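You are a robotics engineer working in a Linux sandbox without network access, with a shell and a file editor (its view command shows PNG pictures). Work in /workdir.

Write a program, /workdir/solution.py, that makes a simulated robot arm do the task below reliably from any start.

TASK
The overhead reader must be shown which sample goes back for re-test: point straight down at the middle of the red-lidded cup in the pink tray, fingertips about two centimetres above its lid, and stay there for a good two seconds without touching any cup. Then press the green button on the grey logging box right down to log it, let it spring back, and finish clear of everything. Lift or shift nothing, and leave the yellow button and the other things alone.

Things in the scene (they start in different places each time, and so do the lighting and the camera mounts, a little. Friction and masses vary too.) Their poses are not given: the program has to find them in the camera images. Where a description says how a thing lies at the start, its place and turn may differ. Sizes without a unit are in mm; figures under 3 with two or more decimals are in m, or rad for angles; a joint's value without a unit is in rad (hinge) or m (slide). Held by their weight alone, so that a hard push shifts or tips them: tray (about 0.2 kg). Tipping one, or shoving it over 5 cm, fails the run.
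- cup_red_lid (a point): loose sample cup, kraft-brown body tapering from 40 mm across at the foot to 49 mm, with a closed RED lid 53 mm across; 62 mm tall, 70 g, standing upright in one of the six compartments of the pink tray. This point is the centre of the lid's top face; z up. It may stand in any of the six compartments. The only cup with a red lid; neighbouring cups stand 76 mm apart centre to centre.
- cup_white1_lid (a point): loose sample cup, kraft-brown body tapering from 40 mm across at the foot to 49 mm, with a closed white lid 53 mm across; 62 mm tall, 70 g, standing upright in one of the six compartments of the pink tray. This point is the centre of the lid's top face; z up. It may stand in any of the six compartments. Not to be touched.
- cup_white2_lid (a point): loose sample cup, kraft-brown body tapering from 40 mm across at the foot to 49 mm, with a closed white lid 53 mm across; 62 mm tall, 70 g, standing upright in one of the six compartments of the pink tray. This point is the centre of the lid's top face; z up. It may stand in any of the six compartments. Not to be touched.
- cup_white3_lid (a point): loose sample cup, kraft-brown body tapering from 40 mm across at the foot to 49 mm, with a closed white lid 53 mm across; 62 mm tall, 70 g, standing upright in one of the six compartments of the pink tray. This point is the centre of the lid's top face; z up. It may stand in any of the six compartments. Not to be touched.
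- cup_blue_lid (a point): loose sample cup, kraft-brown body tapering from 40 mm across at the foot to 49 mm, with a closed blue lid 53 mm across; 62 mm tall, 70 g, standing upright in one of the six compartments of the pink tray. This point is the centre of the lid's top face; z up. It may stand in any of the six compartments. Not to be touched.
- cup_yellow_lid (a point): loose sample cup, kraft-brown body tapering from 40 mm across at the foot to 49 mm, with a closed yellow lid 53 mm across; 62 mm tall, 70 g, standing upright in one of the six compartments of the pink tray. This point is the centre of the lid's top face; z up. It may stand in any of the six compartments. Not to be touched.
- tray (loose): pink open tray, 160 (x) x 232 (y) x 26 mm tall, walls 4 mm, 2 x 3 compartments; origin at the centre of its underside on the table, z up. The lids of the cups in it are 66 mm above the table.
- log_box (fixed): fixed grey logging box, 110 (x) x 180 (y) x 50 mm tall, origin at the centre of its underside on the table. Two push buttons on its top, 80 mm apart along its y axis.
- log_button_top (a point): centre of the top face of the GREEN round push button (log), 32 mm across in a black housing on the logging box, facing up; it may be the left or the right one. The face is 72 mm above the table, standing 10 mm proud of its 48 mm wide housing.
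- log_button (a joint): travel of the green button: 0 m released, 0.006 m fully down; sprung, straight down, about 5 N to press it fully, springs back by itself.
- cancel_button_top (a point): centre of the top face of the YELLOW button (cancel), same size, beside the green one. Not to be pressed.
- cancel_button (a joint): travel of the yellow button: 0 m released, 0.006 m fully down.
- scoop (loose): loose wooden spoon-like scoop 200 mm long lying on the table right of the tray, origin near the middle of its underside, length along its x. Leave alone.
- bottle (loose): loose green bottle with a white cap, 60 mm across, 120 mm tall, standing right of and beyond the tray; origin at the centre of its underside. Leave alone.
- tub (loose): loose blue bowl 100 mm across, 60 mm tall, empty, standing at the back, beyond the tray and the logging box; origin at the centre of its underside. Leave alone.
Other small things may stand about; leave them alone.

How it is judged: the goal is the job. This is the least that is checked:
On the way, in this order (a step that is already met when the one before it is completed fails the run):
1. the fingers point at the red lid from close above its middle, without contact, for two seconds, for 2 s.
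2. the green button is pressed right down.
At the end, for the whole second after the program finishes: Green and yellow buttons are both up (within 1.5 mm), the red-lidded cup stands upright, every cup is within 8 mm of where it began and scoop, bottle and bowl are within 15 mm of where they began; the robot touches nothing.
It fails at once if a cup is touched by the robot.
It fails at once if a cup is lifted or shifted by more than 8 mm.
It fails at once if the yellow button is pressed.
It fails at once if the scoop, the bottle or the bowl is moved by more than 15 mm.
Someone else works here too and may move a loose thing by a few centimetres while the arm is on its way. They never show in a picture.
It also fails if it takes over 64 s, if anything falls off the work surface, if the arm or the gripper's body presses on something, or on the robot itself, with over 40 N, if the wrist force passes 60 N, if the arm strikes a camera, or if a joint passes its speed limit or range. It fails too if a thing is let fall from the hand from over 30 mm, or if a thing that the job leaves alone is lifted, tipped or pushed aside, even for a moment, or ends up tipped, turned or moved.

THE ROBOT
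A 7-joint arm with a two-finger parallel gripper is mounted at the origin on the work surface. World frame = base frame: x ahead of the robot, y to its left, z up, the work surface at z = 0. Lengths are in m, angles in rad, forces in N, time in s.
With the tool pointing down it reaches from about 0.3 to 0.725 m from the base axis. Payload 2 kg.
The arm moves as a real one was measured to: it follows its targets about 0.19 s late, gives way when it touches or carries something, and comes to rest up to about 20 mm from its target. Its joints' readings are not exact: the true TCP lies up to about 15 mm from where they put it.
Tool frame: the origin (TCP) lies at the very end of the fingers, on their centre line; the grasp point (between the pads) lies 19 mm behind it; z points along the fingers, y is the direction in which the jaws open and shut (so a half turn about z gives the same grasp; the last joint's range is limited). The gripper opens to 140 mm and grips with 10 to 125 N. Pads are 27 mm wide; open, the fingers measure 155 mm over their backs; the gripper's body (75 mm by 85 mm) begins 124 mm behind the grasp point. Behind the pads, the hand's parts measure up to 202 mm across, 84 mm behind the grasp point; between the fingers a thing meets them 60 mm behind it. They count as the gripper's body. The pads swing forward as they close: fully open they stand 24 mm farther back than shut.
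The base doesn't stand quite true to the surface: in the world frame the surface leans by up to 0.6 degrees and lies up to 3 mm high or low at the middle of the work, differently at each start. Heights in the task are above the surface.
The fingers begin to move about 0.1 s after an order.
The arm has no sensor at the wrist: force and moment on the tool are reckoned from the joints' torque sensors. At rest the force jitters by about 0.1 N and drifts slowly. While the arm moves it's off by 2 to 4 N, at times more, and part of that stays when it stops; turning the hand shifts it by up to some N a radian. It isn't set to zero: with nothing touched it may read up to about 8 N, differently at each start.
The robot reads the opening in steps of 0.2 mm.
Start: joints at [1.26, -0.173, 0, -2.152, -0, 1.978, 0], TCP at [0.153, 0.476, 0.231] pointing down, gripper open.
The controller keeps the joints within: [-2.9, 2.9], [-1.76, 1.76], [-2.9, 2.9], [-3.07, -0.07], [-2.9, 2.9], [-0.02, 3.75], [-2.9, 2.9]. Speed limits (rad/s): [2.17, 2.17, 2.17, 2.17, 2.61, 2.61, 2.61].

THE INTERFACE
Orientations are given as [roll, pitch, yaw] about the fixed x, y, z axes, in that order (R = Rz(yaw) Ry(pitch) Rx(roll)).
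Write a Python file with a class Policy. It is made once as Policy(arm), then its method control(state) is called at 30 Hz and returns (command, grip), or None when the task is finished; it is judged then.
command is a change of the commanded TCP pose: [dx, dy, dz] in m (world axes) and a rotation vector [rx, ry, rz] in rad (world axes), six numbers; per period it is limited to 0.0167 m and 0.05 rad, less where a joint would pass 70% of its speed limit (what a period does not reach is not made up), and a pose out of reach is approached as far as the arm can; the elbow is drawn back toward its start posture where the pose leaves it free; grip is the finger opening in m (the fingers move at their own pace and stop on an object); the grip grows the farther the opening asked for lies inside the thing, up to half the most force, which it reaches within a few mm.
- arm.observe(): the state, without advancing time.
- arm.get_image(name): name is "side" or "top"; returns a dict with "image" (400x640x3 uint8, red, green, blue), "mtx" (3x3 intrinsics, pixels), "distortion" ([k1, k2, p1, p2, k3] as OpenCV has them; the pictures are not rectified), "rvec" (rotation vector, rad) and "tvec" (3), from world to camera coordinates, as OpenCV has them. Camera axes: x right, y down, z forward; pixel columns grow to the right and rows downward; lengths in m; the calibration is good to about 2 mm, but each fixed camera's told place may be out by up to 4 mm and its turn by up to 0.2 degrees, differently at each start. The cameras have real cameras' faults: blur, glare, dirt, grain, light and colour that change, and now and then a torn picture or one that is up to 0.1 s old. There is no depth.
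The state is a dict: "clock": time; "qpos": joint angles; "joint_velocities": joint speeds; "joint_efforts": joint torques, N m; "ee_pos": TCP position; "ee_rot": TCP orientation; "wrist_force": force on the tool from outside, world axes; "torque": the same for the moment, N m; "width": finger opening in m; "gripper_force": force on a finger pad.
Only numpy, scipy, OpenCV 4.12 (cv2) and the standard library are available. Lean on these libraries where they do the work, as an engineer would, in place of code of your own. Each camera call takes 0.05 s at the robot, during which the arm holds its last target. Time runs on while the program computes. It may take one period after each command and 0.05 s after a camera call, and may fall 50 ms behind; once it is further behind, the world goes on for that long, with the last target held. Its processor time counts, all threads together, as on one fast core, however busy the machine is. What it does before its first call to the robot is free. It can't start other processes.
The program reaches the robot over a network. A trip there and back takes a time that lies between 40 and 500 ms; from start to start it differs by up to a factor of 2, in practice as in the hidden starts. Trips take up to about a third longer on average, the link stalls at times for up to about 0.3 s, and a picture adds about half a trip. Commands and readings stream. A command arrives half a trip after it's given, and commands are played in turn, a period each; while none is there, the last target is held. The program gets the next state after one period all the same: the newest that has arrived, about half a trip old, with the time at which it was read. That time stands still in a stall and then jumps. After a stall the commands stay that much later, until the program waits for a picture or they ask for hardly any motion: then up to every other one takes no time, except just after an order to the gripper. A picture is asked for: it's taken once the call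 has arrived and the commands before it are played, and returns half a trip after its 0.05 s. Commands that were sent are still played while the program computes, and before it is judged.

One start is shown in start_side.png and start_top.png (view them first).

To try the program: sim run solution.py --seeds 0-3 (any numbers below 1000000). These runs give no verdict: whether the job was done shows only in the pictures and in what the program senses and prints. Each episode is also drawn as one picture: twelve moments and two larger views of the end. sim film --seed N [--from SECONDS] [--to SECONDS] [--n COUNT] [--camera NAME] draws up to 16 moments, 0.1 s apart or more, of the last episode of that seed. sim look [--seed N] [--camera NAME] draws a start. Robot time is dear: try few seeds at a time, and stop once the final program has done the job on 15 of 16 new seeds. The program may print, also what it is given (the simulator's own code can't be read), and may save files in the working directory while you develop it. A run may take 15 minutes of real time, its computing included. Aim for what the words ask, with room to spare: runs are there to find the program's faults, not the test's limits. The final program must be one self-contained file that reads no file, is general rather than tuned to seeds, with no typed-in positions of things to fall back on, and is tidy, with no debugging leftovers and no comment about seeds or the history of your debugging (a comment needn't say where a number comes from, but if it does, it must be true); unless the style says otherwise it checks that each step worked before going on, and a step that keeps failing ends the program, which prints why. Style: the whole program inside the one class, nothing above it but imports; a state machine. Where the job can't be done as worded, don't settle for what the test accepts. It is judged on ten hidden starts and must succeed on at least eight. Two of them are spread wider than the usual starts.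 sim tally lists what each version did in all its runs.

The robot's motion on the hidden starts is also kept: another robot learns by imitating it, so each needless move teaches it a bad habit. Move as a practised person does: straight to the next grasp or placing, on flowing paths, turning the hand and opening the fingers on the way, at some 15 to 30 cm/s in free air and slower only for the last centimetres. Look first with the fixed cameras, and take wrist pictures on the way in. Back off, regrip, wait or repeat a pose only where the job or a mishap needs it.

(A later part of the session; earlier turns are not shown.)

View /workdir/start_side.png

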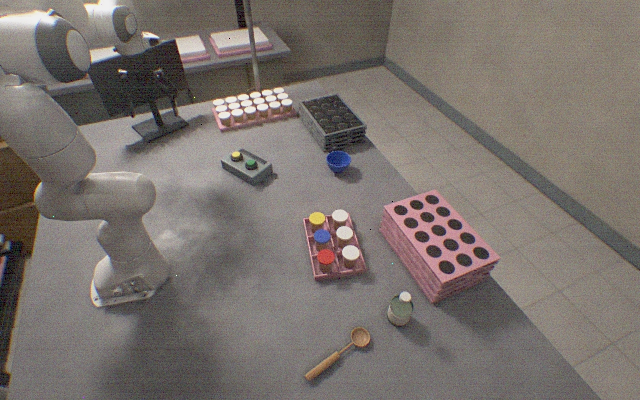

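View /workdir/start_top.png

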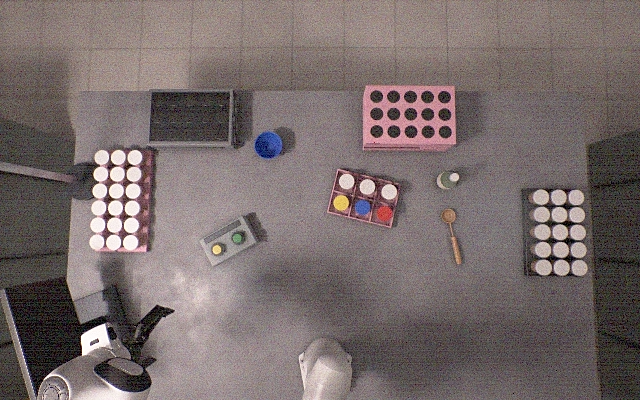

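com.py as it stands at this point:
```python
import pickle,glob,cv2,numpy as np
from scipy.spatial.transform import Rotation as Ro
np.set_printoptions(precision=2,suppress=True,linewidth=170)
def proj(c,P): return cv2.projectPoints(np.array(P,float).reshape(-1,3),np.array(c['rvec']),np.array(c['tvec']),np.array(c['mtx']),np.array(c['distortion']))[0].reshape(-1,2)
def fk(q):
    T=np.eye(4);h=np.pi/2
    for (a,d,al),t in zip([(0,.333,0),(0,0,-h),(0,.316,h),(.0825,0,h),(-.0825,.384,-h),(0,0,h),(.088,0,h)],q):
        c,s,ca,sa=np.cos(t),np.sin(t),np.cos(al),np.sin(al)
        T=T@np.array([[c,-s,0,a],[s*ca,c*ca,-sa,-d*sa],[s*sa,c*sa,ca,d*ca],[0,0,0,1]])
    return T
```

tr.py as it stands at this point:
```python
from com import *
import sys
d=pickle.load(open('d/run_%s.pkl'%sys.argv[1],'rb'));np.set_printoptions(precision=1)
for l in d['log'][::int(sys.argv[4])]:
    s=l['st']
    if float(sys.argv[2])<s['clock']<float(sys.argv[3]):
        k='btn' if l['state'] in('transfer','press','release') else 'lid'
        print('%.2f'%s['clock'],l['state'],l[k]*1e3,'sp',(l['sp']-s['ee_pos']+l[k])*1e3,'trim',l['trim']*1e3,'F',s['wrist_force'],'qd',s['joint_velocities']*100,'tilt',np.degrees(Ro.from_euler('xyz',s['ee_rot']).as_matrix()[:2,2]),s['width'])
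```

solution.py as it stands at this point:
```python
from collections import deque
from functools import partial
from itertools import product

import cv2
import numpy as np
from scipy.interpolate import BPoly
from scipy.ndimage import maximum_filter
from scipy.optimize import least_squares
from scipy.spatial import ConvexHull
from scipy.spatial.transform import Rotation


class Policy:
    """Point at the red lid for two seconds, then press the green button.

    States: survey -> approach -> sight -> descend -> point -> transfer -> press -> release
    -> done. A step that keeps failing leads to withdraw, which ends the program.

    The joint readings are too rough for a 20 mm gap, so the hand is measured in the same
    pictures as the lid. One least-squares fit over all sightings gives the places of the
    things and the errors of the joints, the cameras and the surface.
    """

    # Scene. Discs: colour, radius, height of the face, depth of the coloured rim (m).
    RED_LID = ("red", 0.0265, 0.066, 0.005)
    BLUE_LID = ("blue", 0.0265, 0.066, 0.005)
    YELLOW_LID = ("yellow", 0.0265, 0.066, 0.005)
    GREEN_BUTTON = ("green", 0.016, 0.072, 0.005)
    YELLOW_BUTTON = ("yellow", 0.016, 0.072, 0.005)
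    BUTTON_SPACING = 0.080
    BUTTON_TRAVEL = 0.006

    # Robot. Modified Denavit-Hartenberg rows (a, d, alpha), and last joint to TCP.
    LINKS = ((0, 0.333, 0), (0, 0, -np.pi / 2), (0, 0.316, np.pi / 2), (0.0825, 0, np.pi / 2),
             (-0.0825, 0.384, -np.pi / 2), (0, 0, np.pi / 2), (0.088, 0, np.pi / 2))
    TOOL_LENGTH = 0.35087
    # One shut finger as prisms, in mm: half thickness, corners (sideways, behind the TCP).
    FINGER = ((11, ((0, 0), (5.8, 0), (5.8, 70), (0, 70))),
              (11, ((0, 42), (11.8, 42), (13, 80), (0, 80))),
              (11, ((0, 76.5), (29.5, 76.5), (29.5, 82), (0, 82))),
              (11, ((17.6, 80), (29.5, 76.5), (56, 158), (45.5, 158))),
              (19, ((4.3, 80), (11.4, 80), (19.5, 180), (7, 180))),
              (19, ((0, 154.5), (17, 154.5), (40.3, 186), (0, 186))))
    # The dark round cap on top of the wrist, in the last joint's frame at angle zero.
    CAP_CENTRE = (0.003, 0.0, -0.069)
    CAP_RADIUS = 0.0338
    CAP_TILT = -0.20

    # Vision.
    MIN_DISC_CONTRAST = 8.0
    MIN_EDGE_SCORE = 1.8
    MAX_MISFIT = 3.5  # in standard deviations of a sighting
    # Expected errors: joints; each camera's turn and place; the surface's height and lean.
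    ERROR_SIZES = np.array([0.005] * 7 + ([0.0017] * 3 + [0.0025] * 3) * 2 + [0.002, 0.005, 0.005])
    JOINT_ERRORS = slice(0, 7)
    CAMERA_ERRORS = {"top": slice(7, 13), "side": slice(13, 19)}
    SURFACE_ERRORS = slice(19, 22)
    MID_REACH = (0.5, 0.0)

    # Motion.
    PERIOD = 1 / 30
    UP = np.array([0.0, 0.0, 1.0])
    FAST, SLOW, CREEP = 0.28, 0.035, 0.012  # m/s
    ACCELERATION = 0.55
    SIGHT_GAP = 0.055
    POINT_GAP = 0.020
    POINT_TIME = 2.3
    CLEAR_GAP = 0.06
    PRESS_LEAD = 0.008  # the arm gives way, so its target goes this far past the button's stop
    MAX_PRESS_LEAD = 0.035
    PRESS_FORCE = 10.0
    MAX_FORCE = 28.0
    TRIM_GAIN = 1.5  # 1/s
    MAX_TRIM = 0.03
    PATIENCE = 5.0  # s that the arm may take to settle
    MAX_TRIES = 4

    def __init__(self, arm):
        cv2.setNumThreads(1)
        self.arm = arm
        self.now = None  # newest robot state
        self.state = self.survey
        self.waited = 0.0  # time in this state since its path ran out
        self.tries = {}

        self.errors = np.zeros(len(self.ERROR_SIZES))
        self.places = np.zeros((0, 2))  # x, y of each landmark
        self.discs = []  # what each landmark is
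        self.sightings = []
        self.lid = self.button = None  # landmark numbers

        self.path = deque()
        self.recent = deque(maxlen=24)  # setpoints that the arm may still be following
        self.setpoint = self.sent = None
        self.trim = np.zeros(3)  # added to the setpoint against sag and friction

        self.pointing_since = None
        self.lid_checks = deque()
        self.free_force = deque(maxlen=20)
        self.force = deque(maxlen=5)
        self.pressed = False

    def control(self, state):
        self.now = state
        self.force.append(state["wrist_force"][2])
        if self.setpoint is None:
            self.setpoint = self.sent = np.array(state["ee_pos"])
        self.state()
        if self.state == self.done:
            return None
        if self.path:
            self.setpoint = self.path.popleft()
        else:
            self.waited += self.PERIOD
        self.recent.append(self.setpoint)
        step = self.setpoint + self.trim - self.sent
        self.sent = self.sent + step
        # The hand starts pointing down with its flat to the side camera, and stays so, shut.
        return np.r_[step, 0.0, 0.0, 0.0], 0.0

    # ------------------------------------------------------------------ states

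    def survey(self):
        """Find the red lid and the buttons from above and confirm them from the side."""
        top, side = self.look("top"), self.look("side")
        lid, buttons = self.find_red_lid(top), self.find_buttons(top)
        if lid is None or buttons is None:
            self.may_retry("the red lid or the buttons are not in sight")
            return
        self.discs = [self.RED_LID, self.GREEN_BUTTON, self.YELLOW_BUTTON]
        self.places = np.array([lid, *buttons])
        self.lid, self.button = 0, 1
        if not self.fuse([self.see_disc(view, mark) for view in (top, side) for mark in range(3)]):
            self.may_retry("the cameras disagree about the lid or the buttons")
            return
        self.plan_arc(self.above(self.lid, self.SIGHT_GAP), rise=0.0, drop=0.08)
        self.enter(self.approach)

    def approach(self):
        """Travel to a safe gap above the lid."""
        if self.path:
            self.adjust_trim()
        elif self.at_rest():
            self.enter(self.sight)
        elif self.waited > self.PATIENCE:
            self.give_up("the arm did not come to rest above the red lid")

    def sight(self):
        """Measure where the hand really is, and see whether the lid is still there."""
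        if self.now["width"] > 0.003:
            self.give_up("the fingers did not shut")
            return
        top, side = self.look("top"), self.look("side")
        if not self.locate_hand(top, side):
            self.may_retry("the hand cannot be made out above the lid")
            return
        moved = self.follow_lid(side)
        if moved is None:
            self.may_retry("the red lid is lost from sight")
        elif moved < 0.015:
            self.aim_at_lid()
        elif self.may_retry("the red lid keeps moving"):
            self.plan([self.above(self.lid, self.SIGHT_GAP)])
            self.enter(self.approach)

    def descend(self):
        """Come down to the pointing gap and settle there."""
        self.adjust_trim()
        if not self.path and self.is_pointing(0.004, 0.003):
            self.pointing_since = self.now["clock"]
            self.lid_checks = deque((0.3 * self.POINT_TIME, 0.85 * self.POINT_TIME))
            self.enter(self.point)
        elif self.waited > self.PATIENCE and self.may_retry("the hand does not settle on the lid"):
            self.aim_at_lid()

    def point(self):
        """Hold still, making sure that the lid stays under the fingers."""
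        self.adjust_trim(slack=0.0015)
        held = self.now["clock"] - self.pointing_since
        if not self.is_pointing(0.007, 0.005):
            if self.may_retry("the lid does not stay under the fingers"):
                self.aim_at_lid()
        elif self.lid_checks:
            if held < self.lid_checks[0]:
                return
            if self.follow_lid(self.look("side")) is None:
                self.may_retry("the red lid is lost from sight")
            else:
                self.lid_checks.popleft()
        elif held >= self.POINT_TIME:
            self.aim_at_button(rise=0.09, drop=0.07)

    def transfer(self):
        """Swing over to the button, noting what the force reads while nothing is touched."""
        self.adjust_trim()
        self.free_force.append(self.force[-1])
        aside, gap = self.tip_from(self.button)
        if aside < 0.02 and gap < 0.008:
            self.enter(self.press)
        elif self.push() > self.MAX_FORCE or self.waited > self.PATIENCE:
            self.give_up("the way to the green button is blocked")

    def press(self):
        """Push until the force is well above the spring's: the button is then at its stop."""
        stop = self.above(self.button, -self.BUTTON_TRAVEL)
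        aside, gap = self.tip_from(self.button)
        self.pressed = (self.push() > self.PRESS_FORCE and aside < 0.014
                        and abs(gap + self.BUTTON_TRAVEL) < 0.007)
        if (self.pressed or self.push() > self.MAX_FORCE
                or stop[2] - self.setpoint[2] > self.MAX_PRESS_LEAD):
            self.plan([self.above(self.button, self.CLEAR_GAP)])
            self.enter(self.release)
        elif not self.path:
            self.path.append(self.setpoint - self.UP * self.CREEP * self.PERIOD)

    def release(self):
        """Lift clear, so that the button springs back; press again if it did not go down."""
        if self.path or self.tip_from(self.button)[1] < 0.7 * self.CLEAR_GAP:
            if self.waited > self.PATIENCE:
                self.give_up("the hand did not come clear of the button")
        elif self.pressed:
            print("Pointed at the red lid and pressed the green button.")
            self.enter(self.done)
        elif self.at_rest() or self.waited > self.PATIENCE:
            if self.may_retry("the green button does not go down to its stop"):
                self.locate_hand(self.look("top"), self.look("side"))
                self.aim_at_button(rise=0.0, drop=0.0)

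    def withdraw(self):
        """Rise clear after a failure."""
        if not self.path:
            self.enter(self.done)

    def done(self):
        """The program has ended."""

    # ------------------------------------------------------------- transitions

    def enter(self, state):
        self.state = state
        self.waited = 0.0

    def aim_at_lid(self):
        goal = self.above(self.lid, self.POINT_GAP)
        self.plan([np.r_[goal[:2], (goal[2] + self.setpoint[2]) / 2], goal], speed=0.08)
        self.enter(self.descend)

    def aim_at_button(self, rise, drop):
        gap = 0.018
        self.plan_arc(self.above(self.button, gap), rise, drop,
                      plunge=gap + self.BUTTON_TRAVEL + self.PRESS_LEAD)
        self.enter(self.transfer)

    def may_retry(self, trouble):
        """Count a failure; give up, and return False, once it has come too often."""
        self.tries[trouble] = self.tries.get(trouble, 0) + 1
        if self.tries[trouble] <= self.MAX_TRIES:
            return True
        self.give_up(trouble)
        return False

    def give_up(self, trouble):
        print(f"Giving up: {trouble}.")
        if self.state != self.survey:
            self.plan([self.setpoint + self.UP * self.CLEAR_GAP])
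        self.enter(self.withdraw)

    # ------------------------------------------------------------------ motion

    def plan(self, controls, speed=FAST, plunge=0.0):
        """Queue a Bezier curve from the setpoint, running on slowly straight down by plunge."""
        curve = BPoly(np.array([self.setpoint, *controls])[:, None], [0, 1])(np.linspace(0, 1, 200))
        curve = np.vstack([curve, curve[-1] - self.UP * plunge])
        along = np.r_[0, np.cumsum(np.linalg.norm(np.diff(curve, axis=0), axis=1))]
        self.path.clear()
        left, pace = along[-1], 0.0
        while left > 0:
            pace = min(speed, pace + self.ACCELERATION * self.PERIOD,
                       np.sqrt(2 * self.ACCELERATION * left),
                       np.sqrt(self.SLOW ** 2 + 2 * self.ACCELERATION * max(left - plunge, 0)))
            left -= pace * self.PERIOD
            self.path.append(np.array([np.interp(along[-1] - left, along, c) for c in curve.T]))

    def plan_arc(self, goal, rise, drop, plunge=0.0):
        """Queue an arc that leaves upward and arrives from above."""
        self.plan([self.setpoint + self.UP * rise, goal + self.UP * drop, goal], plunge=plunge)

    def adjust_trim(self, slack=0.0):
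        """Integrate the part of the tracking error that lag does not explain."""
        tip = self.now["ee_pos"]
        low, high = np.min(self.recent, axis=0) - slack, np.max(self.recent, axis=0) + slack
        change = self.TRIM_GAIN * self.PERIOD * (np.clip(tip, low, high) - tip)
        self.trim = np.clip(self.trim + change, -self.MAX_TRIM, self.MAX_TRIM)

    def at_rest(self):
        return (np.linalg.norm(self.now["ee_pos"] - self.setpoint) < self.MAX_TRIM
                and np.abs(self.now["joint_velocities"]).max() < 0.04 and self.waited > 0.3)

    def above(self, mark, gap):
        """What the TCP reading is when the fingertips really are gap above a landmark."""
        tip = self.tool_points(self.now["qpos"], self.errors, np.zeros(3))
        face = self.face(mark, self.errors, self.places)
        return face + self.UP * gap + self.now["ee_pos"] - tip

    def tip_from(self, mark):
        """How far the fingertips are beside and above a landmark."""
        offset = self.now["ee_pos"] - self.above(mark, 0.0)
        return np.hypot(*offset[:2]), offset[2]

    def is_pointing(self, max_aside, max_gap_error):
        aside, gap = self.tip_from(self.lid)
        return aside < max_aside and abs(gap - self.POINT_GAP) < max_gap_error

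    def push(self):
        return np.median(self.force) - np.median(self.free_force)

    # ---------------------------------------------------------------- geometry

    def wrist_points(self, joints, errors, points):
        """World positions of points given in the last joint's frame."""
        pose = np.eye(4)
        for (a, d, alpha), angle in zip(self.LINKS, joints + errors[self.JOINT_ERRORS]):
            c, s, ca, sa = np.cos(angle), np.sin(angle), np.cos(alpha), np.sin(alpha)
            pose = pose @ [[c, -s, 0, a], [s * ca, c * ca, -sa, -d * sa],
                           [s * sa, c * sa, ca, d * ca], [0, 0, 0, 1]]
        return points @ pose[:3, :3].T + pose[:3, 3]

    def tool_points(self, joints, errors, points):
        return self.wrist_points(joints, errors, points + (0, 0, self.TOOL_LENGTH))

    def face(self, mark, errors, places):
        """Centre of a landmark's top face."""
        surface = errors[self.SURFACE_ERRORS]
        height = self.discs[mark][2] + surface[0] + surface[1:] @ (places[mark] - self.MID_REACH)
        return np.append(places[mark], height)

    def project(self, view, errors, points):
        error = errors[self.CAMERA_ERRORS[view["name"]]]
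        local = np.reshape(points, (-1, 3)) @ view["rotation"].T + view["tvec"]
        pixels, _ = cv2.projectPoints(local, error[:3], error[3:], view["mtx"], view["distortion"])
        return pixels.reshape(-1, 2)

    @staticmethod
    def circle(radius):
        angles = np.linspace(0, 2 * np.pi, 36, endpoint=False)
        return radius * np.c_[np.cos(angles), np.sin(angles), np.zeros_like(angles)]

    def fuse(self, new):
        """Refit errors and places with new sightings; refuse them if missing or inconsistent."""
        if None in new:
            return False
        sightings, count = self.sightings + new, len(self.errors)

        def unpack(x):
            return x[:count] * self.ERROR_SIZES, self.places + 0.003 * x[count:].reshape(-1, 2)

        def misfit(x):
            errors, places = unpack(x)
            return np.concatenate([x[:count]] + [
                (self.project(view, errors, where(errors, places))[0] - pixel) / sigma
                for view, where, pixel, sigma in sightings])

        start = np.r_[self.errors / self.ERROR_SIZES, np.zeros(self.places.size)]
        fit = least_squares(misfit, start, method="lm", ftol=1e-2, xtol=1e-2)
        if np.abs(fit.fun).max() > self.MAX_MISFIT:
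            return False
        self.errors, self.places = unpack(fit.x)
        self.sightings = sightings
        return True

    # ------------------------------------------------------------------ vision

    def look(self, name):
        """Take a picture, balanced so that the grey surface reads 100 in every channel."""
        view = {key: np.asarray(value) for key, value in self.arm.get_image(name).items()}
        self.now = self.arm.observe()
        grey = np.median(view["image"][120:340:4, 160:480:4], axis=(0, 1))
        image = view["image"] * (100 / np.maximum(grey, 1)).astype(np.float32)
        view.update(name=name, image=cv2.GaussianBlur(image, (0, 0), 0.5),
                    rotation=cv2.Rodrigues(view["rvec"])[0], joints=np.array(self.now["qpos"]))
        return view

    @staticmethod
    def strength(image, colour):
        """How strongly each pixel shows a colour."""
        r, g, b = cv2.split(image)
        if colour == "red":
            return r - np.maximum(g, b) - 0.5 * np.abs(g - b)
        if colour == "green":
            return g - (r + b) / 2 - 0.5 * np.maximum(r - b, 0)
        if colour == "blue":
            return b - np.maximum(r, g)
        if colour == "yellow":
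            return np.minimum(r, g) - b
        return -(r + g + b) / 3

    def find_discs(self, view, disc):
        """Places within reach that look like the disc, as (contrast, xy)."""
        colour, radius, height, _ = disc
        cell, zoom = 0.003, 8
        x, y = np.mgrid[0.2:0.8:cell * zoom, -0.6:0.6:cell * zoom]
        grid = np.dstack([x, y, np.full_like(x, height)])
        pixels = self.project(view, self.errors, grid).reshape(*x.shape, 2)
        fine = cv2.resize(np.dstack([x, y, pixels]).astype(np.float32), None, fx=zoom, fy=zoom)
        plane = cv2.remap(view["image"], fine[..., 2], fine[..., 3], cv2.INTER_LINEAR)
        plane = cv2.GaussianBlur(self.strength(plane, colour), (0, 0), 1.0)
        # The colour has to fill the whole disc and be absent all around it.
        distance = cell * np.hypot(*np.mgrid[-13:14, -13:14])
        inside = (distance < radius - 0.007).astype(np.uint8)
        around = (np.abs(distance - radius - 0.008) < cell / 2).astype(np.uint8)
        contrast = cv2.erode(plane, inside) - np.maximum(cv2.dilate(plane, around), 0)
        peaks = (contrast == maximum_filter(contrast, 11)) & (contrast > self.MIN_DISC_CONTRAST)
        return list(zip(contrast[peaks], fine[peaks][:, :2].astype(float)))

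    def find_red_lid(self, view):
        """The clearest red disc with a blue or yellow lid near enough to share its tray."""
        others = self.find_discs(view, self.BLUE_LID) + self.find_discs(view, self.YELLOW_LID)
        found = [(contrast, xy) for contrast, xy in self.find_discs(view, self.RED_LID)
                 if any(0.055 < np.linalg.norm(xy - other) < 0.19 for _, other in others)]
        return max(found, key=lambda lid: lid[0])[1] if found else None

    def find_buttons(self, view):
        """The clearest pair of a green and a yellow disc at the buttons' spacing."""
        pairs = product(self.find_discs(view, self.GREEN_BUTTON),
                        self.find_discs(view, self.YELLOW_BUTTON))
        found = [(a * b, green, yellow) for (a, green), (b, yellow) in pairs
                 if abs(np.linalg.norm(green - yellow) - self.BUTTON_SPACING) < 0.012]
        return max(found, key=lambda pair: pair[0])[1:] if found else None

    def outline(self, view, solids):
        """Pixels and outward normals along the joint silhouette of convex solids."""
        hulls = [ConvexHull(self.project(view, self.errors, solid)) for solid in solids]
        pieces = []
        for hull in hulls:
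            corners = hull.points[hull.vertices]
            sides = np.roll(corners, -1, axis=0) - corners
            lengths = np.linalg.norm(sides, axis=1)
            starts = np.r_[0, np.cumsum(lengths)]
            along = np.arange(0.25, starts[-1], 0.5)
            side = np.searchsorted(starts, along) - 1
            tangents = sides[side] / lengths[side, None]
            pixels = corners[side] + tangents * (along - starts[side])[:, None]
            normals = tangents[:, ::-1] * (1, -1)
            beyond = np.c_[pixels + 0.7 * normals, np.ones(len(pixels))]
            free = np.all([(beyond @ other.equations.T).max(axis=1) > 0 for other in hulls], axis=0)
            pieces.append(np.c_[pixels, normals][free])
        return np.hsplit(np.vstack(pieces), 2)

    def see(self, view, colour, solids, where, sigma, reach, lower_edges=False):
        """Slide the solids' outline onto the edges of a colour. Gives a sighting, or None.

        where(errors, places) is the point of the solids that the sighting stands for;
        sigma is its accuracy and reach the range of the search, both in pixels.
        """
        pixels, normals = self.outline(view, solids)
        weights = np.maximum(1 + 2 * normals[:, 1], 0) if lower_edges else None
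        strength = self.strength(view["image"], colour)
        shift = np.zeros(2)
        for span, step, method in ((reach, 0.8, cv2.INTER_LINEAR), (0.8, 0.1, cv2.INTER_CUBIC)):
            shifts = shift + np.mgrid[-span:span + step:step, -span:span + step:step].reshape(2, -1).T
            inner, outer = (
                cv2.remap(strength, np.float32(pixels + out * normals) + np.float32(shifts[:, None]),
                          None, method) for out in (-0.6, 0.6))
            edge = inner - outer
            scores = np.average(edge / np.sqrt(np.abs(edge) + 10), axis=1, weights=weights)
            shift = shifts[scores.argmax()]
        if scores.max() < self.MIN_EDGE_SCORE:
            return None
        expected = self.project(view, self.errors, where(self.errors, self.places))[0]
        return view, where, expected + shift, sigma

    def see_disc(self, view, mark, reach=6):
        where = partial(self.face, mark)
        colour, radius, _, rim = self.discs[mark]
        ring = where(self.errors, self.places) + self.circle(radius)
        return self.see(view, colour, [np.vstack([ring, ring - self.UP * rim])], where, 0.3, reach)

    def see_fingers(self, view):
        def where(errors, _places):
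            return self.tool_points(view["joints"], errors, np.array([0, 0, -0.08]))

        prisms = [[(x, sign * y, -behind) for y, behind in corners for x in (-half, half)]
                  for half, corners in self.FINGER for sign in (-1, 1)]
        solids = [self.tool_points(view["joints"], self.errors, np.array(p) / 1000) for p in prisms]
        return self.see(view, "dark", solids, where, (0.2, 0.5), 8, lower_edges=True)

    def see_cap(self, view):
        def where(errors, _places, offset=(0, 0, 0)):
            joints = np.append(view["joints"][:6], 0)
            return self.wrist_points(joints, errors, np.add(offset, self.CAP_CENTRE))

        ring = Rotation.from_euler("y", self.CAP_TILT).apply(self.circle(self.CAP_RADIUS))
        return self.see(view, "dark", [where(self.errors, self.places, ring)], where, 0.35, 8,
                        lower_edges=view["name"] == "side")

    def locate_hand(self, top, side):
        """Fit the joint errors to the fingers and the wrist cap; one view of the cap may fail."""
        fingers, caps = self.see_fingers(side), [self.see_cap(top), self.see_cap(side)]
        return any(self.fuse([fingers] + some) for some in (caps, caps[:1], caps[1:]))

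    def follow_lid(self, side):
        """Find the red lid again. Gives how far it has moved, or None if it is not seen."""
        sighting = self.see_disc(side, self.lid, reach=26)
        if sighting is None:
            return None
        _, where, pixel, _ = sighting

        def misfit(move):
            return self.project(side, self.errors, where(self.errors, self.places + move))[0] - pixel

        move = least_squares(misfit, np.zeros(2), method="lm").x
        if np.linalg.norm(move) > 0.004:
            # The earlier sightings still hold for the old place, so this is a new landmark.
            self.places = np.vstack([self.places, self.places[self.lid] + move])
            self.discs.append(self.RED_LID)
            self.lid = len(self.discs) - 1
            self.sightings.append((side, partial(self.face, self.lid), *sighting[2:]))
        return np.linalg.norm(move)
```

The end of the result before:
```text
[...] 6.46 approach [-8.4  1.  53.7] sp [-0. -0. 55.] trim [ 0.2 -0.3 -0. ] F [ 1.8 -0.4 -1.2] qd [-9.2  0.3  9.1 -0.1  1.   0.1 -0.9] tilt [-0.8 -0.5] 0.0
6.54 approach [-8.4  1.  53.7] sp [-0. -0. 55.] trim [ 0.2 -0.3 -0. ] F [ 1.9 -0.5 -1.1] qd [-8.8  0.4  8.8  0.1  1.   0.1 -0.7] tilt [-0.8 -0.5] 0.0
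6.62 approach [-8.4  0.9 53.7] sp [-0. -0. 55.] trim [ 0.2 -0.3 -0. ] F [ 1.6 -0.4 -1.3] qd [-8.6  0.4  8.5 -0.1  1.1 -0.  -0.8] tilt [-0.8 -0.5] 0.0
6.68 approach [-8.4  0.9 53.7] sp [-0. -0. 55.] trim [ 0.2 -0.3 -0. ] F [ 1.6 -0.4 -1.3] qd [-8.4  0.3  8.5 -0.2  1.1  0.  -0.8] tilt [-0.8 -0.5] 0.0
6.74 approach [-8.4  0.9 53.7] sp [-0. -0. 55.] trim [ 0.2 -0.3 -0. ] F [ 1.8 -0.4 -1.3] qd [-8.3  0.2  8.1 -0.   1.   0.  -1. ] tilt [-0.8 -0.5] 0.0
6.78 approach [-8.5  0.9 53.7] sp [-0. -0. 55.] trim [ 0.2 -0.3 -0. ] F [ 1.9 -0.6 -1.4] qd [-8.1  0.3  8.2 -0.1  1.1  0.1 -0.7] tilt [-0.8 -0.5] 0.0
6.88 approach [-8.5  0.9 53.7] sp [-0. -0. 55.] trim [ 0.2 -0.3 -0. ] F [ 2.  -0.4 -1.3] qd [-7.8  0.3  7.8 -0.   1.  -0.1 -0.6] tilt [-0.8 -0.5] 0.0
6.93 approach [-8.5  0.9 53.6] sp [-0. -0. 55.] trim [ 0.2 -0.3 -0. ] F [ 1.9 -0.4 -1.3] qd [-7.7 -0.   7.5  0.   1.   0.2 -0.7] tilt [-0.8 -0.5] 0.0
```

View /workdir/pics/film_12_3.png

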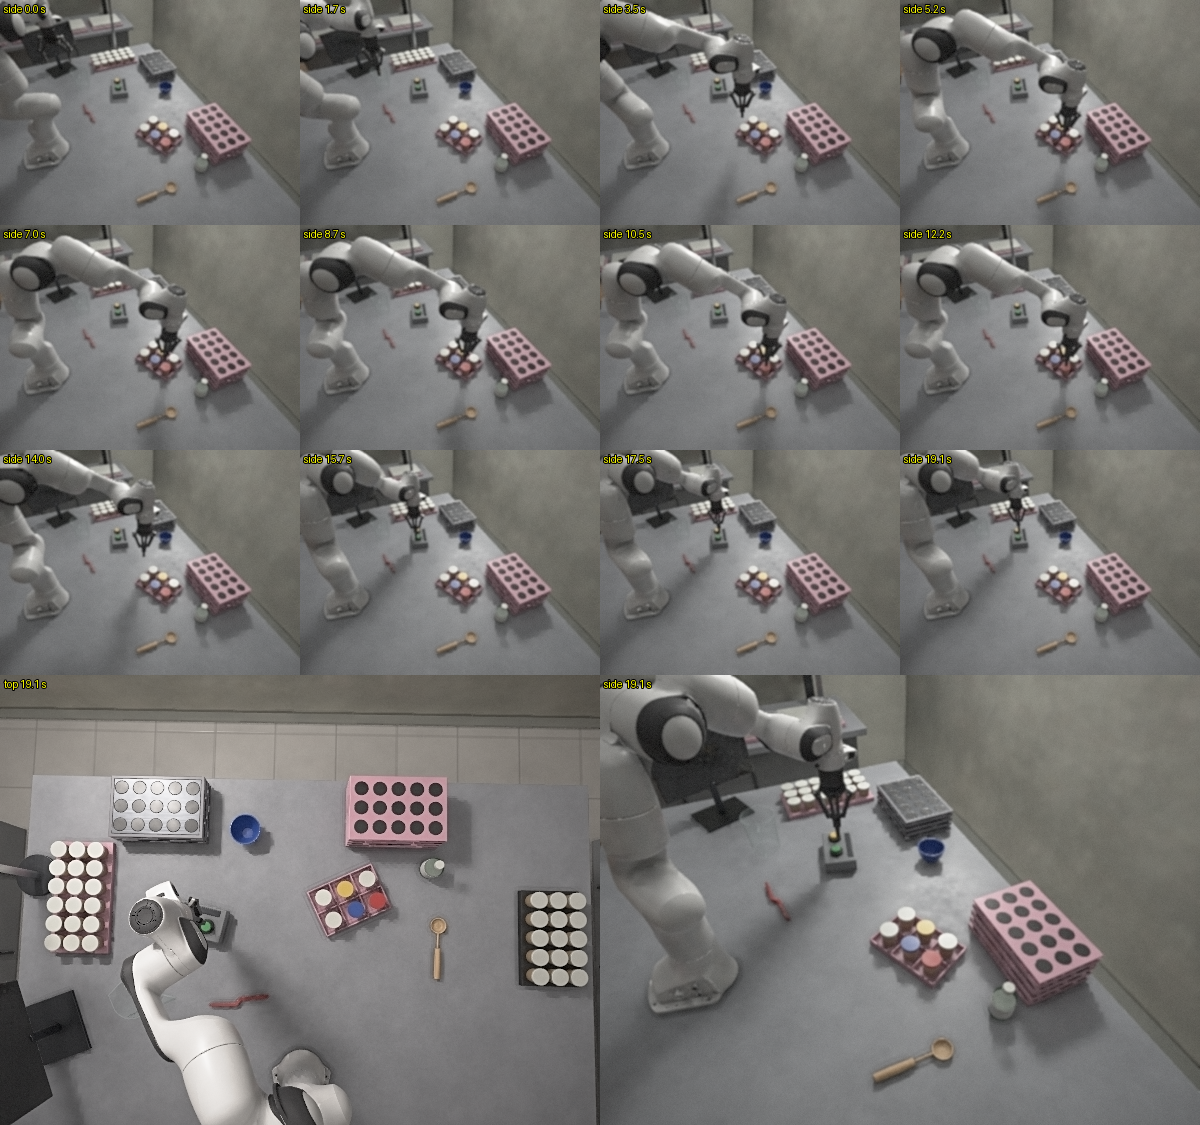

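```bash
cd /workdir; cat > err.py <<'E'
from com import *
np.set_printoptions(precision=1)
for f in sorted(glob.glob('d/run_*')):
    d=pickle.load(open(f,'rb'));L=d['log']
    a=[l for l in L if l['state']=='approach'];i=[np.allclose(l['sp'],a[-1]['sp']) for l in a].index(True);l=a[min(i+22,len(a)-1)]
    e=lambda l:(l['st']['ee_pos']-l['sp']-l['trim'])*1e3
    b=[l for l in L if l['state'] in('transfer','lower','press') and np.hypot(*l['btn'][:2])<.03]
    print(f,d['places'][:2].ravel()*100,e(l),*[e(min(b,key=lambda l:abs(l['btn'][2]-z)))[:2] for z in(.02,.012,.005) if b])
E
python3 err.py
```

```text
d/run_1141.pkl [58.9 -5.7 47.7 24.7] [-8.4  2.2 -4.5] [-7.5  4.4] [-6.2  2.4] [-4.8  1.7]
d/run_2072.pkl [ 55.9 -23.3  46.6  30.8] [-6.7  5.5 -5.6] [-18.8  -2.4] [-20.2  -3.8] [-17.7  -5.9]
d/run_21105.pkl [48.4 -7.  44.9 41. ] [-8.9  2.5 -3.2]
d/run_565.pkl [51.5  4.4 46.4 38.7] [-8.4 -0.5 -3.3] [-17.7  -1.6] [-17.7  -1.5] [-13.8  -4. ]
```

```bash
cd /workdir; python3 - <<'E'
s=open('solution.py').read()
def rep(a,b):
    global s
    assert s.count(a)==1,a
    s=s.replace(a,b)
rep('''        return (np.linalg.norm(self.now["ee_pos"] - self.setpoint) < self.MAX_TRIM
                and np.abs(self.now["joint_velocities"]).max() < 0.04 and self.waited > 0.3)
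''','''        """Whether the fingertips have arrived and stopped; the elbow may drift on."""
        joints = self.now["qpos"]
        here, ahead = (self.tool_points(q, self.errors, np.zeros(3))
                       for q in (joints, joints + self.now["joint_velocities"] * self.PERIOD))
        return (self.waited > 0.3 and np.linalg.norm(ahead - here) < 0.025 * self.PERIOD
                and np.linalg.norm(self.now["ee_pos"] - self.setpoint) < self.MAX_TRIM)
''')
rep('''    def adjust_trim(''','''    def preset_trim(self, trim):
        """Change the trim without a jump in the command: the next path blends it in."""
        self.setpoint = self.setpoint + self.trim - trim
        self.trim = np.array(trim)

    def adjust_trim(''')
rep('''    MAX_TRIM = 0.03
''','''    MAX_TRIM = 0.03
    # How far the arm typically falls short of its target on the way out and on the way back.
    OUTWARD_TRIM = (0.008, -0.002, 0.005)
    RETURN_TRIM = (0.012, 0.002, 0.005)
''')
rep('''        self.plan_arc(self.above(self.lid, self.SIGHT_GAP), rise''','''        self.preset_trim(self.OUTWARD_TRIM)
        self.plan_arc(self.above(self.lid, self.SIGHT_GAP), rise''')
rep('''            self.aim_at_button(rise=0.09, drop=0.07)''','''            self.preset_trim(self.RETURN_TRIM)
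            self.aim_at_button(rise=0.09, drop=0.07)''')
rep('''        gap = 0.018
''','''        gap = 0.028
        self.lining_up = 0.0
''')
rep('''        self.pressed = False
''','''        self.lining_up = 0.0  # time spent just above the button to get over its middle
        self.pressed = False
''')
rep('''        if aside < 0.02 and gap < 0.008:
            self.enter(self.press)
        elif self.push() > self.MAX_FORCE or self.waited > self.PATIENCE:
            self.give_up("the way to the green button is blocked")
''','''        if self.push() > self.MAX_FORCE or self.lining_up > self.PATIENCE:
            self.give_up("the hand cannot get over the green button")
        elif self.setpoint[2] < self.above(self.button, 0.008)[2]:
            if aside < (0.006 if self.lining_up < 1.5 else 0.010) and gap < 0.035:
                self.enter(self.press)
            else:
                self.lining_up += self.PERIOD
                self.path.appendleft(self.setpoint)
''')
rep('''        aside, gap = self.tip_from(self.button)
        self.pressed =''','''        aside, gap = self.tip_from(self.button)
        if gap > 0.010:
            self.adjust_trim(slack=np.array([0.001, 0.001, np.inf]))
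            self.free_force.append(self.force[-1])
        self.pressed =''')
open('solution.py','w').write(s)
E
sh mkdev.sh; sed 's/^class Policy(Base)/class Dev(Base)/' dev.py > cal.py; cat >> cal.py <<'E'

class Policy(Dev):
    SPOT={9045:(.56,0.0),2072:(.58,.06),21105:(.60,.12),565:(.54,-.22),1141:(.50,-.24),11831:(.57,-.2)}
    g=None
    def enter(s,st):
        if st==s.done and s.g is None: s.g=s.script(); st=s.cal
        super().enter(st)
    def cal(s):
        if next(s.g,1): s.enter(s.done)
    def wait(s,n):
        while s.path: yield
        for _ in range(n): yield
    def script(s):
        yield from s.wait(20); s.look('top'); s.look('side')
        xy=s.SPOT[int(abs(s.views[0]['tvec'][0])*1e6)]
        s.plan_arc(np.r_[xy,.13],.05,.05); yield from s.wait(25); s.look('top'); s.look('side')
        s.plan([np.r_[xy,.025]]); yield from s.wait(25); s.look('top'); s.look('side')
        f0=np.median(s.force)
        while np.median(s.force)-f0<8 and s.setpoint[2]>-.03: s.path.append(s.setpoint-s.UP*.0005); yield
        yield from s.wait(10); s.look('top'); s.look('side'); print('table',s.now['ee_pos']*1e3,np.median(s.force)-f0)
        s.plan([np.r_[xy,.05]]); yield from s.wait(0)
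E
sim run cal.py --seeds 0-4
```

```text
seed 0: ran (27.4 s, 0.12 s of it while the program computed)
  peaks (forces smoothed over 0.04 s; joint_speed as a share of its limit): {'wrist_N': 15.42, 'joint_speed': 0.37}
  printed:
    Pointed at the red lid and pressed the green button.
    table [568.92219904  -1.18958748   5.01105256] 8.807262105428677
    9045 approach 0.6 sight 4.4 (lid 0.4) descend 5.2 point 6.2 (lid 1.0) (lid 1.0) transfer 8.6 press 11.7 release 13.3 cal 14.3 done 25.7
    point [ 0.4 -2.2 15.1] [ 3.   3.1 22. ] lowest 15.1
    press [  66.  -166.8  -68.3] 15.3 N tcp err [-1.5  1.9 -1.1] places [ 512.9 -200.4  501.4  167.5]
seed 1: ran (27.72 s, 0.13 s of it while the program computed)
  peaks (forces smoothed over 0.04 s; joint_speed as a share of its limit): {'wrist_N': 14.25, 'joint_speed': 0.31}
  printed:
    Pointed at the red lid and pressed the green button.
    table [ 571.64117936 -195.03555859    2.56447459] 10.679754039221587
    11831 approach 0.7 sight 4.2 (lid 0.6) descend 5.1 point 6.2 (lid 1.1) (lid 1.1) transfer 8.6 press 10.9 release 12.5 cal 13.6 done 26.1
    point [-0.8 -0.2 15.7] [ 3.   0.1 19.9] lowest 15.7
    press [ 1.2 -3.2 -2.5] 14.6 N tcp err [-1.9  5.1 -1.4] places [640.1  52.5 391.1 237.5]
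seed 2: ran (26.75 s, 0.22 s of it while the program computed)
  peaks (forces smoothed over 0.04 s; joint_speed as a share of its limit): {'wrist_N': 15.44, 'joint_speed': 0.28}
  printed:
    Pointed at the red lid and pressed the green button.
    table [608.82146637 124.40367818   3.11142963] 9.819081843523033
    21105 approach 0.6 sight 4.0 (lid 0.0) descend 4.7 point 5.7 (lid 0.0) (lid 0.4) transfer 8.2 press 11.4 release 12.7 cal 13.7 done 25.1
    point [ 2.  -2.2 19.9] [ 2.3 -1.5 22.9] lowest 19.9
    press [ 2.7 -1.3 -1.4] 13.8 N tcp err [-0.1  2.9  0.9] places [485.2 -71.3 450.3 408.9]
seed 3: ran (26.19 s, 0.13 s of it while the program computed)
  peaks (forces smoothed over 0.04 s; joint_speed as a share of its limit): {'wrist_N': 14.4, 'joint_speed': 0.38}
  printed:
    Pointed at the red lid and pressed the green button.
    table [5.87826944e+02 6.17015336e+01 5.08955452e-01] 11.255477669513247
    2072 approach 0.4 sight 4.4 (lid 0.3) descend 5.0 point 6.0 (lid 0.5) (lid 0.5) transfer 8.3 press 11.5 release 12.8 cal 13.8 done 24.7
    point [ 2.2 -2.1 15. ] [ 3.2  0.9 21.7] lowest 15.0
    press [ 121.4 -244.1  -67.9] 13.6 N tcp err [-0.6  1.8  1.6] places [ 559.5 -233.9  465.9  307.6]
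seed 4: ran (25.12 s, 0.12 s of it while the program computed)
  peaks (forces smoothed over 0.04 s; joint_speed as a share of its limit): {'wrist_N': 12.98, 'joint_speed': 0.25}
  printed:
    Pointed at the red lid and pressed the green button.
    table [ 547.44736992 -213.06638195    6.09053243] 11.05956602467963
    565 approach 0.5 sight 3.6 (lid 0.6) descend 4.4 point 5.3 (lid 1.2) (lid 1.0) transfer 7.6 press 10.0 release 11.2 cal 12.1 done 23.6
    point [-1.2 -1.5 17.8] [-0.3  0.9 22.3] lowest 17.8
    press [ 1.7 -2.3 -1.4] 12.9 N tcp err [-1.9  2.1 -0.9] places [515.4  43.8 463.7 387.2]
seed 0 drawn, picture: /workdir/pics/film_17_0.png
seed 1 drawn, picture: /workdir/pics/film_17_1.png
seed 2 drawn, picture: /workdir/pics/film_17_2.png
seed 3 drawn, picture: /workdir/pics/film_17_3.png
seed 4 drawn, picture: /workdir/pics/film_17_4.png
5 run
```

```bash
cd /workdir; cat > ana.py <<'E'
from com import *
import dev,sys
np.set_printoptions(precision=1)
def replay(d,**kw):
    p=dev.Policy(None);p.__dict__.update(kw);it=iter([v for v in d['views'] if v['state']=='survey'][-2:]);p.look=lambda n:next(it);p.control(d['views'][0]['now']);return p
def corner(st): R=Ro.from_euler('xyz',st['ee_rot']).as_matrix();return abs(R[2,0])*13+abs(R[2,1])*6
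def stop(d): return max([l for l in d['log'] if l['state'] in('press','release')],key=lambda l:l['push'])['st']
if __name__=='__main__':
  for k in(9045,11831,21105,2072,565):
    d=pickle.load(open('d/cal_%d.pkl'%k,'rb'));V=[v for v in d['views'] if v['state'] in('sight','cal')];print(k)
    for t,s in zip(V[::2],V[1::2]):
        p=replay(d);p.locate_hand(t,s);e=p.errors
        T=V[-1]['now'];tip=p.tool_points(T['qpos'],e,np.zeros(3));g=tip[2]-e[19]-e[20:]@(tip[:2]-(.5,0))
        p.now=stop(d)
        print(s['now']['ee_pos']*100,*[(n[4],round(float(n[5]),1)) for n in p.notes[7:10]],p.notes[-1][1],'err',(tip-T['ee_pos'])*1e3,'table %.1f btn %.1f'%(g*1e3-corner(T),p.tip_from(1)[1]*1e3+6-corner(p.now)))
E
for k in 9045 11831 21105 2072 565; do cp d/run_$k.pkl d/cal_$k.pkl; done; python3 ana.py | sed 's/array//g'; python3 tr.py 9045 3.8 7.5 4 | cut -c1-100;  python3 tr.py 9045 11.2 14 4| cut -c1-120
```

```text
9045
[ 51.1 -19.7  11.7] (([-1. , -0.2]), 6.0) (([-1.9,  0.7]), 7.3) (([-0.8, -0.2]), 6.3) 0.8 err [-1.5  1.9 -1.1] table 3.7 btn 4.3
[51.9 16.8 13.5] (([-1.2,  1.2]), 6.1) (([-0.8,  0.7]), 5.9) (([-0.5, -0.2]), 6.0) 1.5 err [-3.6  1.  -1.7] table 3.4 btn 4.1
[56.5 -0.  13.3] (([-1.4,  0.7]), 5.2) (([-1.1,  0.7]), 6.1) (([-0.6, -0.1]), 6.3) 0.9 err [-3.4  1.1 -1.6] table 3.6 btn 4.2
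[56.8 -0.2  2.7] (([-1.4,  0.5]), 5.7) (([-0.9,  0.8]), 6.1) (([-0.7, -0.1]), 6.7) 0.8 err [-3.2  1.4 -1.7] table 3.7 btn 4.3
[56.9 -0.1  0.5] (([-1.4,  0.5]), 5.6) (([-0.9,  0.8]), 6.1) (([-0.9, -0.2]), 6.9) 0.9 err [-3.   1.3 -1.4] table 3.9 btn 4.5
11831
[63.7  5.6 11.5] (([-2.4,  0.3]), 4.9) (([-2.2,  2.2]), 7.9) (([-1.8, -0.3]), 7.6) 1.6 err [-1.9  5.1 -1.4] table 2.1 btn 3.4
[40.2 24.1 13.2] (([-1.9,  0.7]), 5.7) (([-0.6,  2.1]), 7.3) (([-1.7, -0.7]), 6.8) 1.3 err [-1.2  3.6  0.1] table 3.9 btn 5.2
[ 57.2 -19.6  13. ] (([-2.2, -1. ]), 5.1) (([-2.7,  1.8]), 7.7) (([-2.4, -0.9]), 7.3) 1.6 err [-0.5  4.1 -0.2] table 3.1 btn 4.1
[ 57.  -19.6   2.4] (([-2.2, -1.1]), 5.1) (([-2.4,  1.7]), 7.6) (([-2.4, -0.9]), 7.7) 1.6 err [-0.6  4.4 -0.7] table 2.8 btn 3.9
[ 57.2 -19.5   0.3] (([-2.2, -1.1]), 5.0) (([-2.2,  1.7]), 7.9) (([-2.3, -0.9]), 7.7) 1.6 err [-0.8  4.3 -0.8] table 2.8 btn 4.0
21105
[48.3 -7.1 12. ] (([-0.5, -0.8]), 7.1) (([-1.4,  0. ]), 8.1) (([-1. , -1.2]), 6.2) 1.0 err [-0.1  2.9  0.9] table 3.6 btn 4.4
[46.9 41.2 13. ] (([-1.1,  1. ]), 5.9) (([-0.6,  0.2]), 8.1) (([ 0.1, -4.6]), 5.9) 1.1 err [-4.1  2.1 -3.4] table -1.2 btn -0.7
[60.4 12.2 13. ] (([-1.2,  0.1]), 5.8) (([-1.3,  0. ]), 8.6) (([-0.8, -0.7]), 4.2) 1.0 err [-2.7  2.  -0.6] table 2.3 btn 3.0
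[60.8 12.3  2.3] (([-1.,  0.]), 7.1) (([-0.9,  0. ]), 8.6) (([-0.7, -0.9]), 5.6) 1.0 err [-2.2  1.7 -0. ] table 3.2 btn 3.9
[60.9 12.4  0.3] (([-1. , -0.2]), 7.0) (([-0.9,  0. ]), 8.5) (([-0.6, -0.8]), 5.6) 1.0 err [-2.3  2.1 -0.1] table 3.1 btn 3.9
2072
[ 55.8 -22.8  11.6] (([-1.7, -1.1]), 6.1) (([-1.1,  1. ]), 6.9) (([-2.2, -1.6]), 6.4) 1.2 err [-0.6  1.8  1.6] table 3.3 btn 3.0
[48.4 30.9 12.9] (([-1.6,  1.4]), 5.6) (([0.9, 1.3]), 7.1) (([-3.6, -4.8]), 3.7) 1.0 err [-4.7  1.7 -3.3] table -2.0 btn -2.2
[58.3  6.  13.2] (([-1.9,  0.5]), 6.0) (([0. , 1.3]), 7.8) (([-1.6, -0.8]), 4.6) 1.2 err [-2.8  0.2  0.4] table 2.3 btn 2.2
[58.7  6.   2.5] (([-1.7,  0.4]), 7.4) (([0.2, 1.2]), 7.8) (([-1.2, -0.5]), 5.1) 1.0 err [-3.1  0.4 -0.2] table 2.1 btn 2.0
[58.8  6.2  0.1] (([-1.6,  0.3]), 7.4) (([0.3, 1.2]), 7.9) (([-1.4, -0.9]), 5.2) 1.1 err [-2.4  0.2  0.7] table 3.2 btn 3.1
565
[50.9  4.1 11.9] (([-2.1,  1.1]), 5.0) (([-0.7,  2.8]), 7.7) (([-2.2,  0.4]), 7.5) 1.5 err [-1.9  2.1 -0.9] table 4.6 btn 4.4
[48.1 39.2 13.2] (([-2.3,  1.6]), 5.6) (([0.6, 2.1]), 8.0) (([-1.8,  0.3]), 7.0) 1.4 err [-3.3  5.  -2.2] table 3.9 btn 4.4
[ 54.2 -21.3  13. ] (([-1.9, -0.1]), 5.0) (([-1.7,  2.7]), 7.8) (([-2.2,  0.6]), 7.4) 1.5 err [-1.3  1.6 -1. ] table 4.2 btn 3.9
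[ 54.5 -21.5   2.3] (([-1.9, -0.2]), 5.0) (([-1.4,  2.6]), 7.6) (([-2.1,  0.5]), 7.8) 1.4 err [-1.5  1.6 -1.5] table 3.9 btn 3.7
[ 54.7 -21.3   0.6] (([-1.8, -0.5]), 4.6) (([-1.1,  2.6]), 7.9) (([-2.3,  0.2]), 7.9) 1.4 err [-0.8  1.4 -0.7] table 5.0 btn 4.9
3.85 approach [-35.1  62.3  94.2] sp [-0.   0.  55.1] trim [ 6.4 -1.9  0.9] F [ 0.3  1.8 -2.8] qd [-
3.97 approach [-21.8  37.5  85.7] sp [ 0.  0. 55.] trim [ 6.4 -1.9  0.9] F [ 1.4  2.8 -4.9] qd [-35.
4.10 approach [-11.   14.7  73.1] sp [ 0.  0. 55.] trim [ 6.4 -1.9  0.9] F [ 1.9  1.3 -4.3] qd [-33.
4.24 approach [-6.1  2.7 58.8] sp [-0.  0. 55.] trim [ 6.4 -1.9  0.9] F [ 3.   0.8 -4.1] qd [-26.4  
4.38 approach [-4.9  1.2 51.5] sp [-0.  0. 55.] trim [ 6.4 -1.9  0.9] F [ 0.6  2.4 -6.6] qd [-21.3  
5.31 descend [-2.8  5.6 49.6] sp [-1.6  2.7 49.8] trim [ 6.4 -1.9  1.1] F [ 0.1  2.1 -4.6] qd [ 0.  
5.44 descend [-2.8  5.6 49.6] sp [-0.7  1.2 39.5] trim [ 6.5 -2.3  1.1] F [-0.1  2.1 -4.4] qd [ 0.2 
5.58 descend [-2.8  5.6 49.5] sp [-0.1  0.2 28.9] trim [ 6.7 -2.7  1.1] F [ 0.2  2.1 -4.6] qd [-5.4 
5.70 descend [-2.7  5.8 49.1] sp [-0.   0.  20.1] trim [ 6.9 -3.2  1.1] F [ 0.1  1.9 -4.9] qd [-14.6
5.85 descend [-1.2  3.4 45.2] sp [-0.  0. 20.] trim [ 6.9 -3.4  1.1] F [ 1.6  4.4 -4.4] qd [-20.   1
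5.97 descend [-0.1  0.6 37.8] sp [-0.  0. 20.] trim [ 6.9 -3.4  1.1] F [ 1.7  1.9 -3.3] qd [-18.6  1
6.10 descend [ 0.5 -1.5 27.5] sp [-0.   0.1 20. ] trim [ 6.8 -3.2  1.1] F [ 1.5  4.9 -6.3] qd [-17.2
6.24 point [ 0.4 -2.2 20.7] sp [-0.   0.1 20. ] trim [ 6.8 -2.9  1.1] F [ 2.3  1.9 -5.9] qd [-15.3  
6.38 point [ 0.8 -1.6 19.4] sp [-0.   0.1 20. ] trim [ 6.8 -2.8  1.1] F [ 2.8  3.  -4.6] qd [-14.7  
6.49 point [ 1.1 -1.3 18.9] sp [-0.   0.1 20. ] trim [ 6.8 -2.8  1.1] F [ 2.2  2.9 -3.8] qd [-14.2  
6.64 point [ 1.5 -0.5 18.2] sp [-0.   0.1 20. ] trim [ 6.8 -2.8  1.2] F [ 1.6  3.2 -3.8] qd [-13.   
6.78 point [ 1.8  0.2 17.7] sp [-0.   0.1 20. ] trim [ 6.7 -2.8  1.3] F [ 1.1  3.9 -4.5] qd [-12.6  
7.29 point [ 2.7  2.3 16.1] sp [-0.   0.1 20. ] trim [ 6.6 -2.8  1.5] F [ 1.2  4.  -4.9] qd [-6.8 -0
7.45 point [ 2.8  2.3 16. ] sp [-0.   0.1 20. ] trim [ 6.3 -2.9  2. ] F [ 1.7  3.1 -5. ] qd [-1.5  0
11.29 transfer [-12.7   0.3  19.2] sp [-1.2 -0.9  7.7] trim [ 8.7 -1.6  6.3] F [-1.2  2.1 -5.3] qd [ 4.   7.9 -6.4  0.6 
11.42 transfer [-10.4  -0.8  15.3] sp [-1.2 -0.9  7.7] trim [10.8 -1.8  6.3] F [ 0.6  2.9 -5.1] qd [ 4.1  9.2 -6.5  3.5 
11.55 transfer [-7.6 -1.6 12.8] sp [-1.2 -0.9  7.7] trim [12.3 -1.7  6.3] F [ 1.2  3.9 -4.9] qd [ 3.9  7.4 -6.1  6.8 -0.
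11.68 press [-4.5 -1.9 12.4] sp [-1.2 -0.9  5.4] trim [13.1 -1.6  6.3] F [ 1.   2.6 -4.6] qd [ 3.9  4.8 -5.4  6.6 -0.3  
11.82 press [-1.2 -1.7 12.7] sp [-1.2 -0.9  0.7] trim [13.3 -1.6  6.3] F [ 2.3  3.1 -5. ] qd [ 4.   3.6 -4.6  5.  -0.1  
11.93 press [ 0.7 -1.4 12.9] sp [-1.2 -0.9 -4. ] trim [13.2 -1.6  6.3] F [ 3.6  3.3 -5. ] qd [ 3.9  3.1 -4.4  3.9  0.1 -
12.08 press [ 1.8 -1.2 12.1] sp [-1.2 -0.9 -8.6] trim [12.8 -1.6  6.3] F [ 2.5  2.6 -4.6] qd [ 4.1  4.  -4.   1.2 -0.1  
12.22 press [ 1.9 -1.2  8.7] sp [ -1.2  -0.9 -13.3] trim [12.6 -1.6  6.3] F [ 1.9  3.4 -4.8] qd [ 3.9  6.7 -3.9 -0.  -0.
12.32 press [ 2.3 -1.1  5.4] sp [ -1.2  -0.9 -15.1] trim [12.6 -1.6  6.3] F [ 0.2  5.1 -3.7] qd [ 3.8  7.9 -3.9 -0.  -0.
12.48 press [ 2.4 -1.   1.2] sp [ -1.2  -0.9 -16.7] trim [12.6 -1.6  6.3] F [ 1.5  2.8 -0.4] qd [ 3.6  3.  -3.4 -0.1 -0.
12.62 press [ 2.5 -1.  -0.3] sp [ -1.2  -0.9 -18.3] trim [12.6 -1.6  6.3] F [0.8 3.1 0.3] qd [ 3.4  2.2 -3.3  0.   0.1  
12.75 press [ 2.5 -1.  -1.3] sp [ -1.2  -0.9 -19.9] trim [12.6 -1.6  6.3] F [0.  3.2 3.8] qd [ 3.1 -0.2 -3.4 -0.2  0.2  
12.89 press [ 2.5 -1.  -1.4] sp [ -1.2  -0.9 -21.5] trim [12.6 -1.6  6.3] F [0.1 3.2 3.8] qd [ 2.9 -0.1 -2.9  0.  -0.1  
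13.01 press [ 2.5 -1.  -1.4] sp [ -1.2  -0.9 -23.1] trim [12.6 -1.6  6.3] F [0.1 2.8 4.3] qd [ 2.9  0.1 -2.6  0.1 -0.  -
13.12 press [ 2.6 -1.  -1.4] sp [ -1.2  -0.9 -24.7] trim [12.6 -1.6  6.3] F [-0.1  2.9  4.6] qd [ 2.8  0.  -2.8  0.   0.
13.28 press [ 2.6 -1.  -1.4] sp [ -1.2  -0.9 -26.3] trim [12.6 -1.6  6.3] F [-0.6  2.4  5.1] qd [ 2.7  0.2 -2.5 -0.1 -0.
13.41 release [ 2.6 -1.  -1.4] sp [ -1.2  -0.8 -23.1] trim [12.6 -1.6  6.3] F [-1.5  2.5  6.2] qd [ 2.4  0.1 -2.3  0.  -
13.55 release [ 2.6 -1.  -1.5] sp [-1.  -0.7 -9.6] trim [12.6 -1.6  6.3] F [-1.9  2.8  7.1] qd [ 2.5  0.2 -2.3  0.2  0. 
13.68 release [ 2.6 -1.  -1.5] sp [-0.6 -0.5 13.6] trim [12.6 -1.6  6.3] F [-2.1  2.4  8. ] qd [ 2.1 -0.1 -2.1  0.1  0. 
13.82 release [ 2.6 -1.  -1.5] sp [-0.3 -0.2 39.7] trim [12.6 -1.6  6.3] F [-1.9  2.3  8.1] qd [ 1.7 -0.1 -1.9  0.1 -0.2
13.93 release [ 2.8 -0.9 -1.2] sp [-0.1 -0.  55.7] trim [12.6 -1.6  6.3] F [-2.5  2.5  1.3] qd [ 2.  -0.4 -1.7 -0.1 -0.1
```

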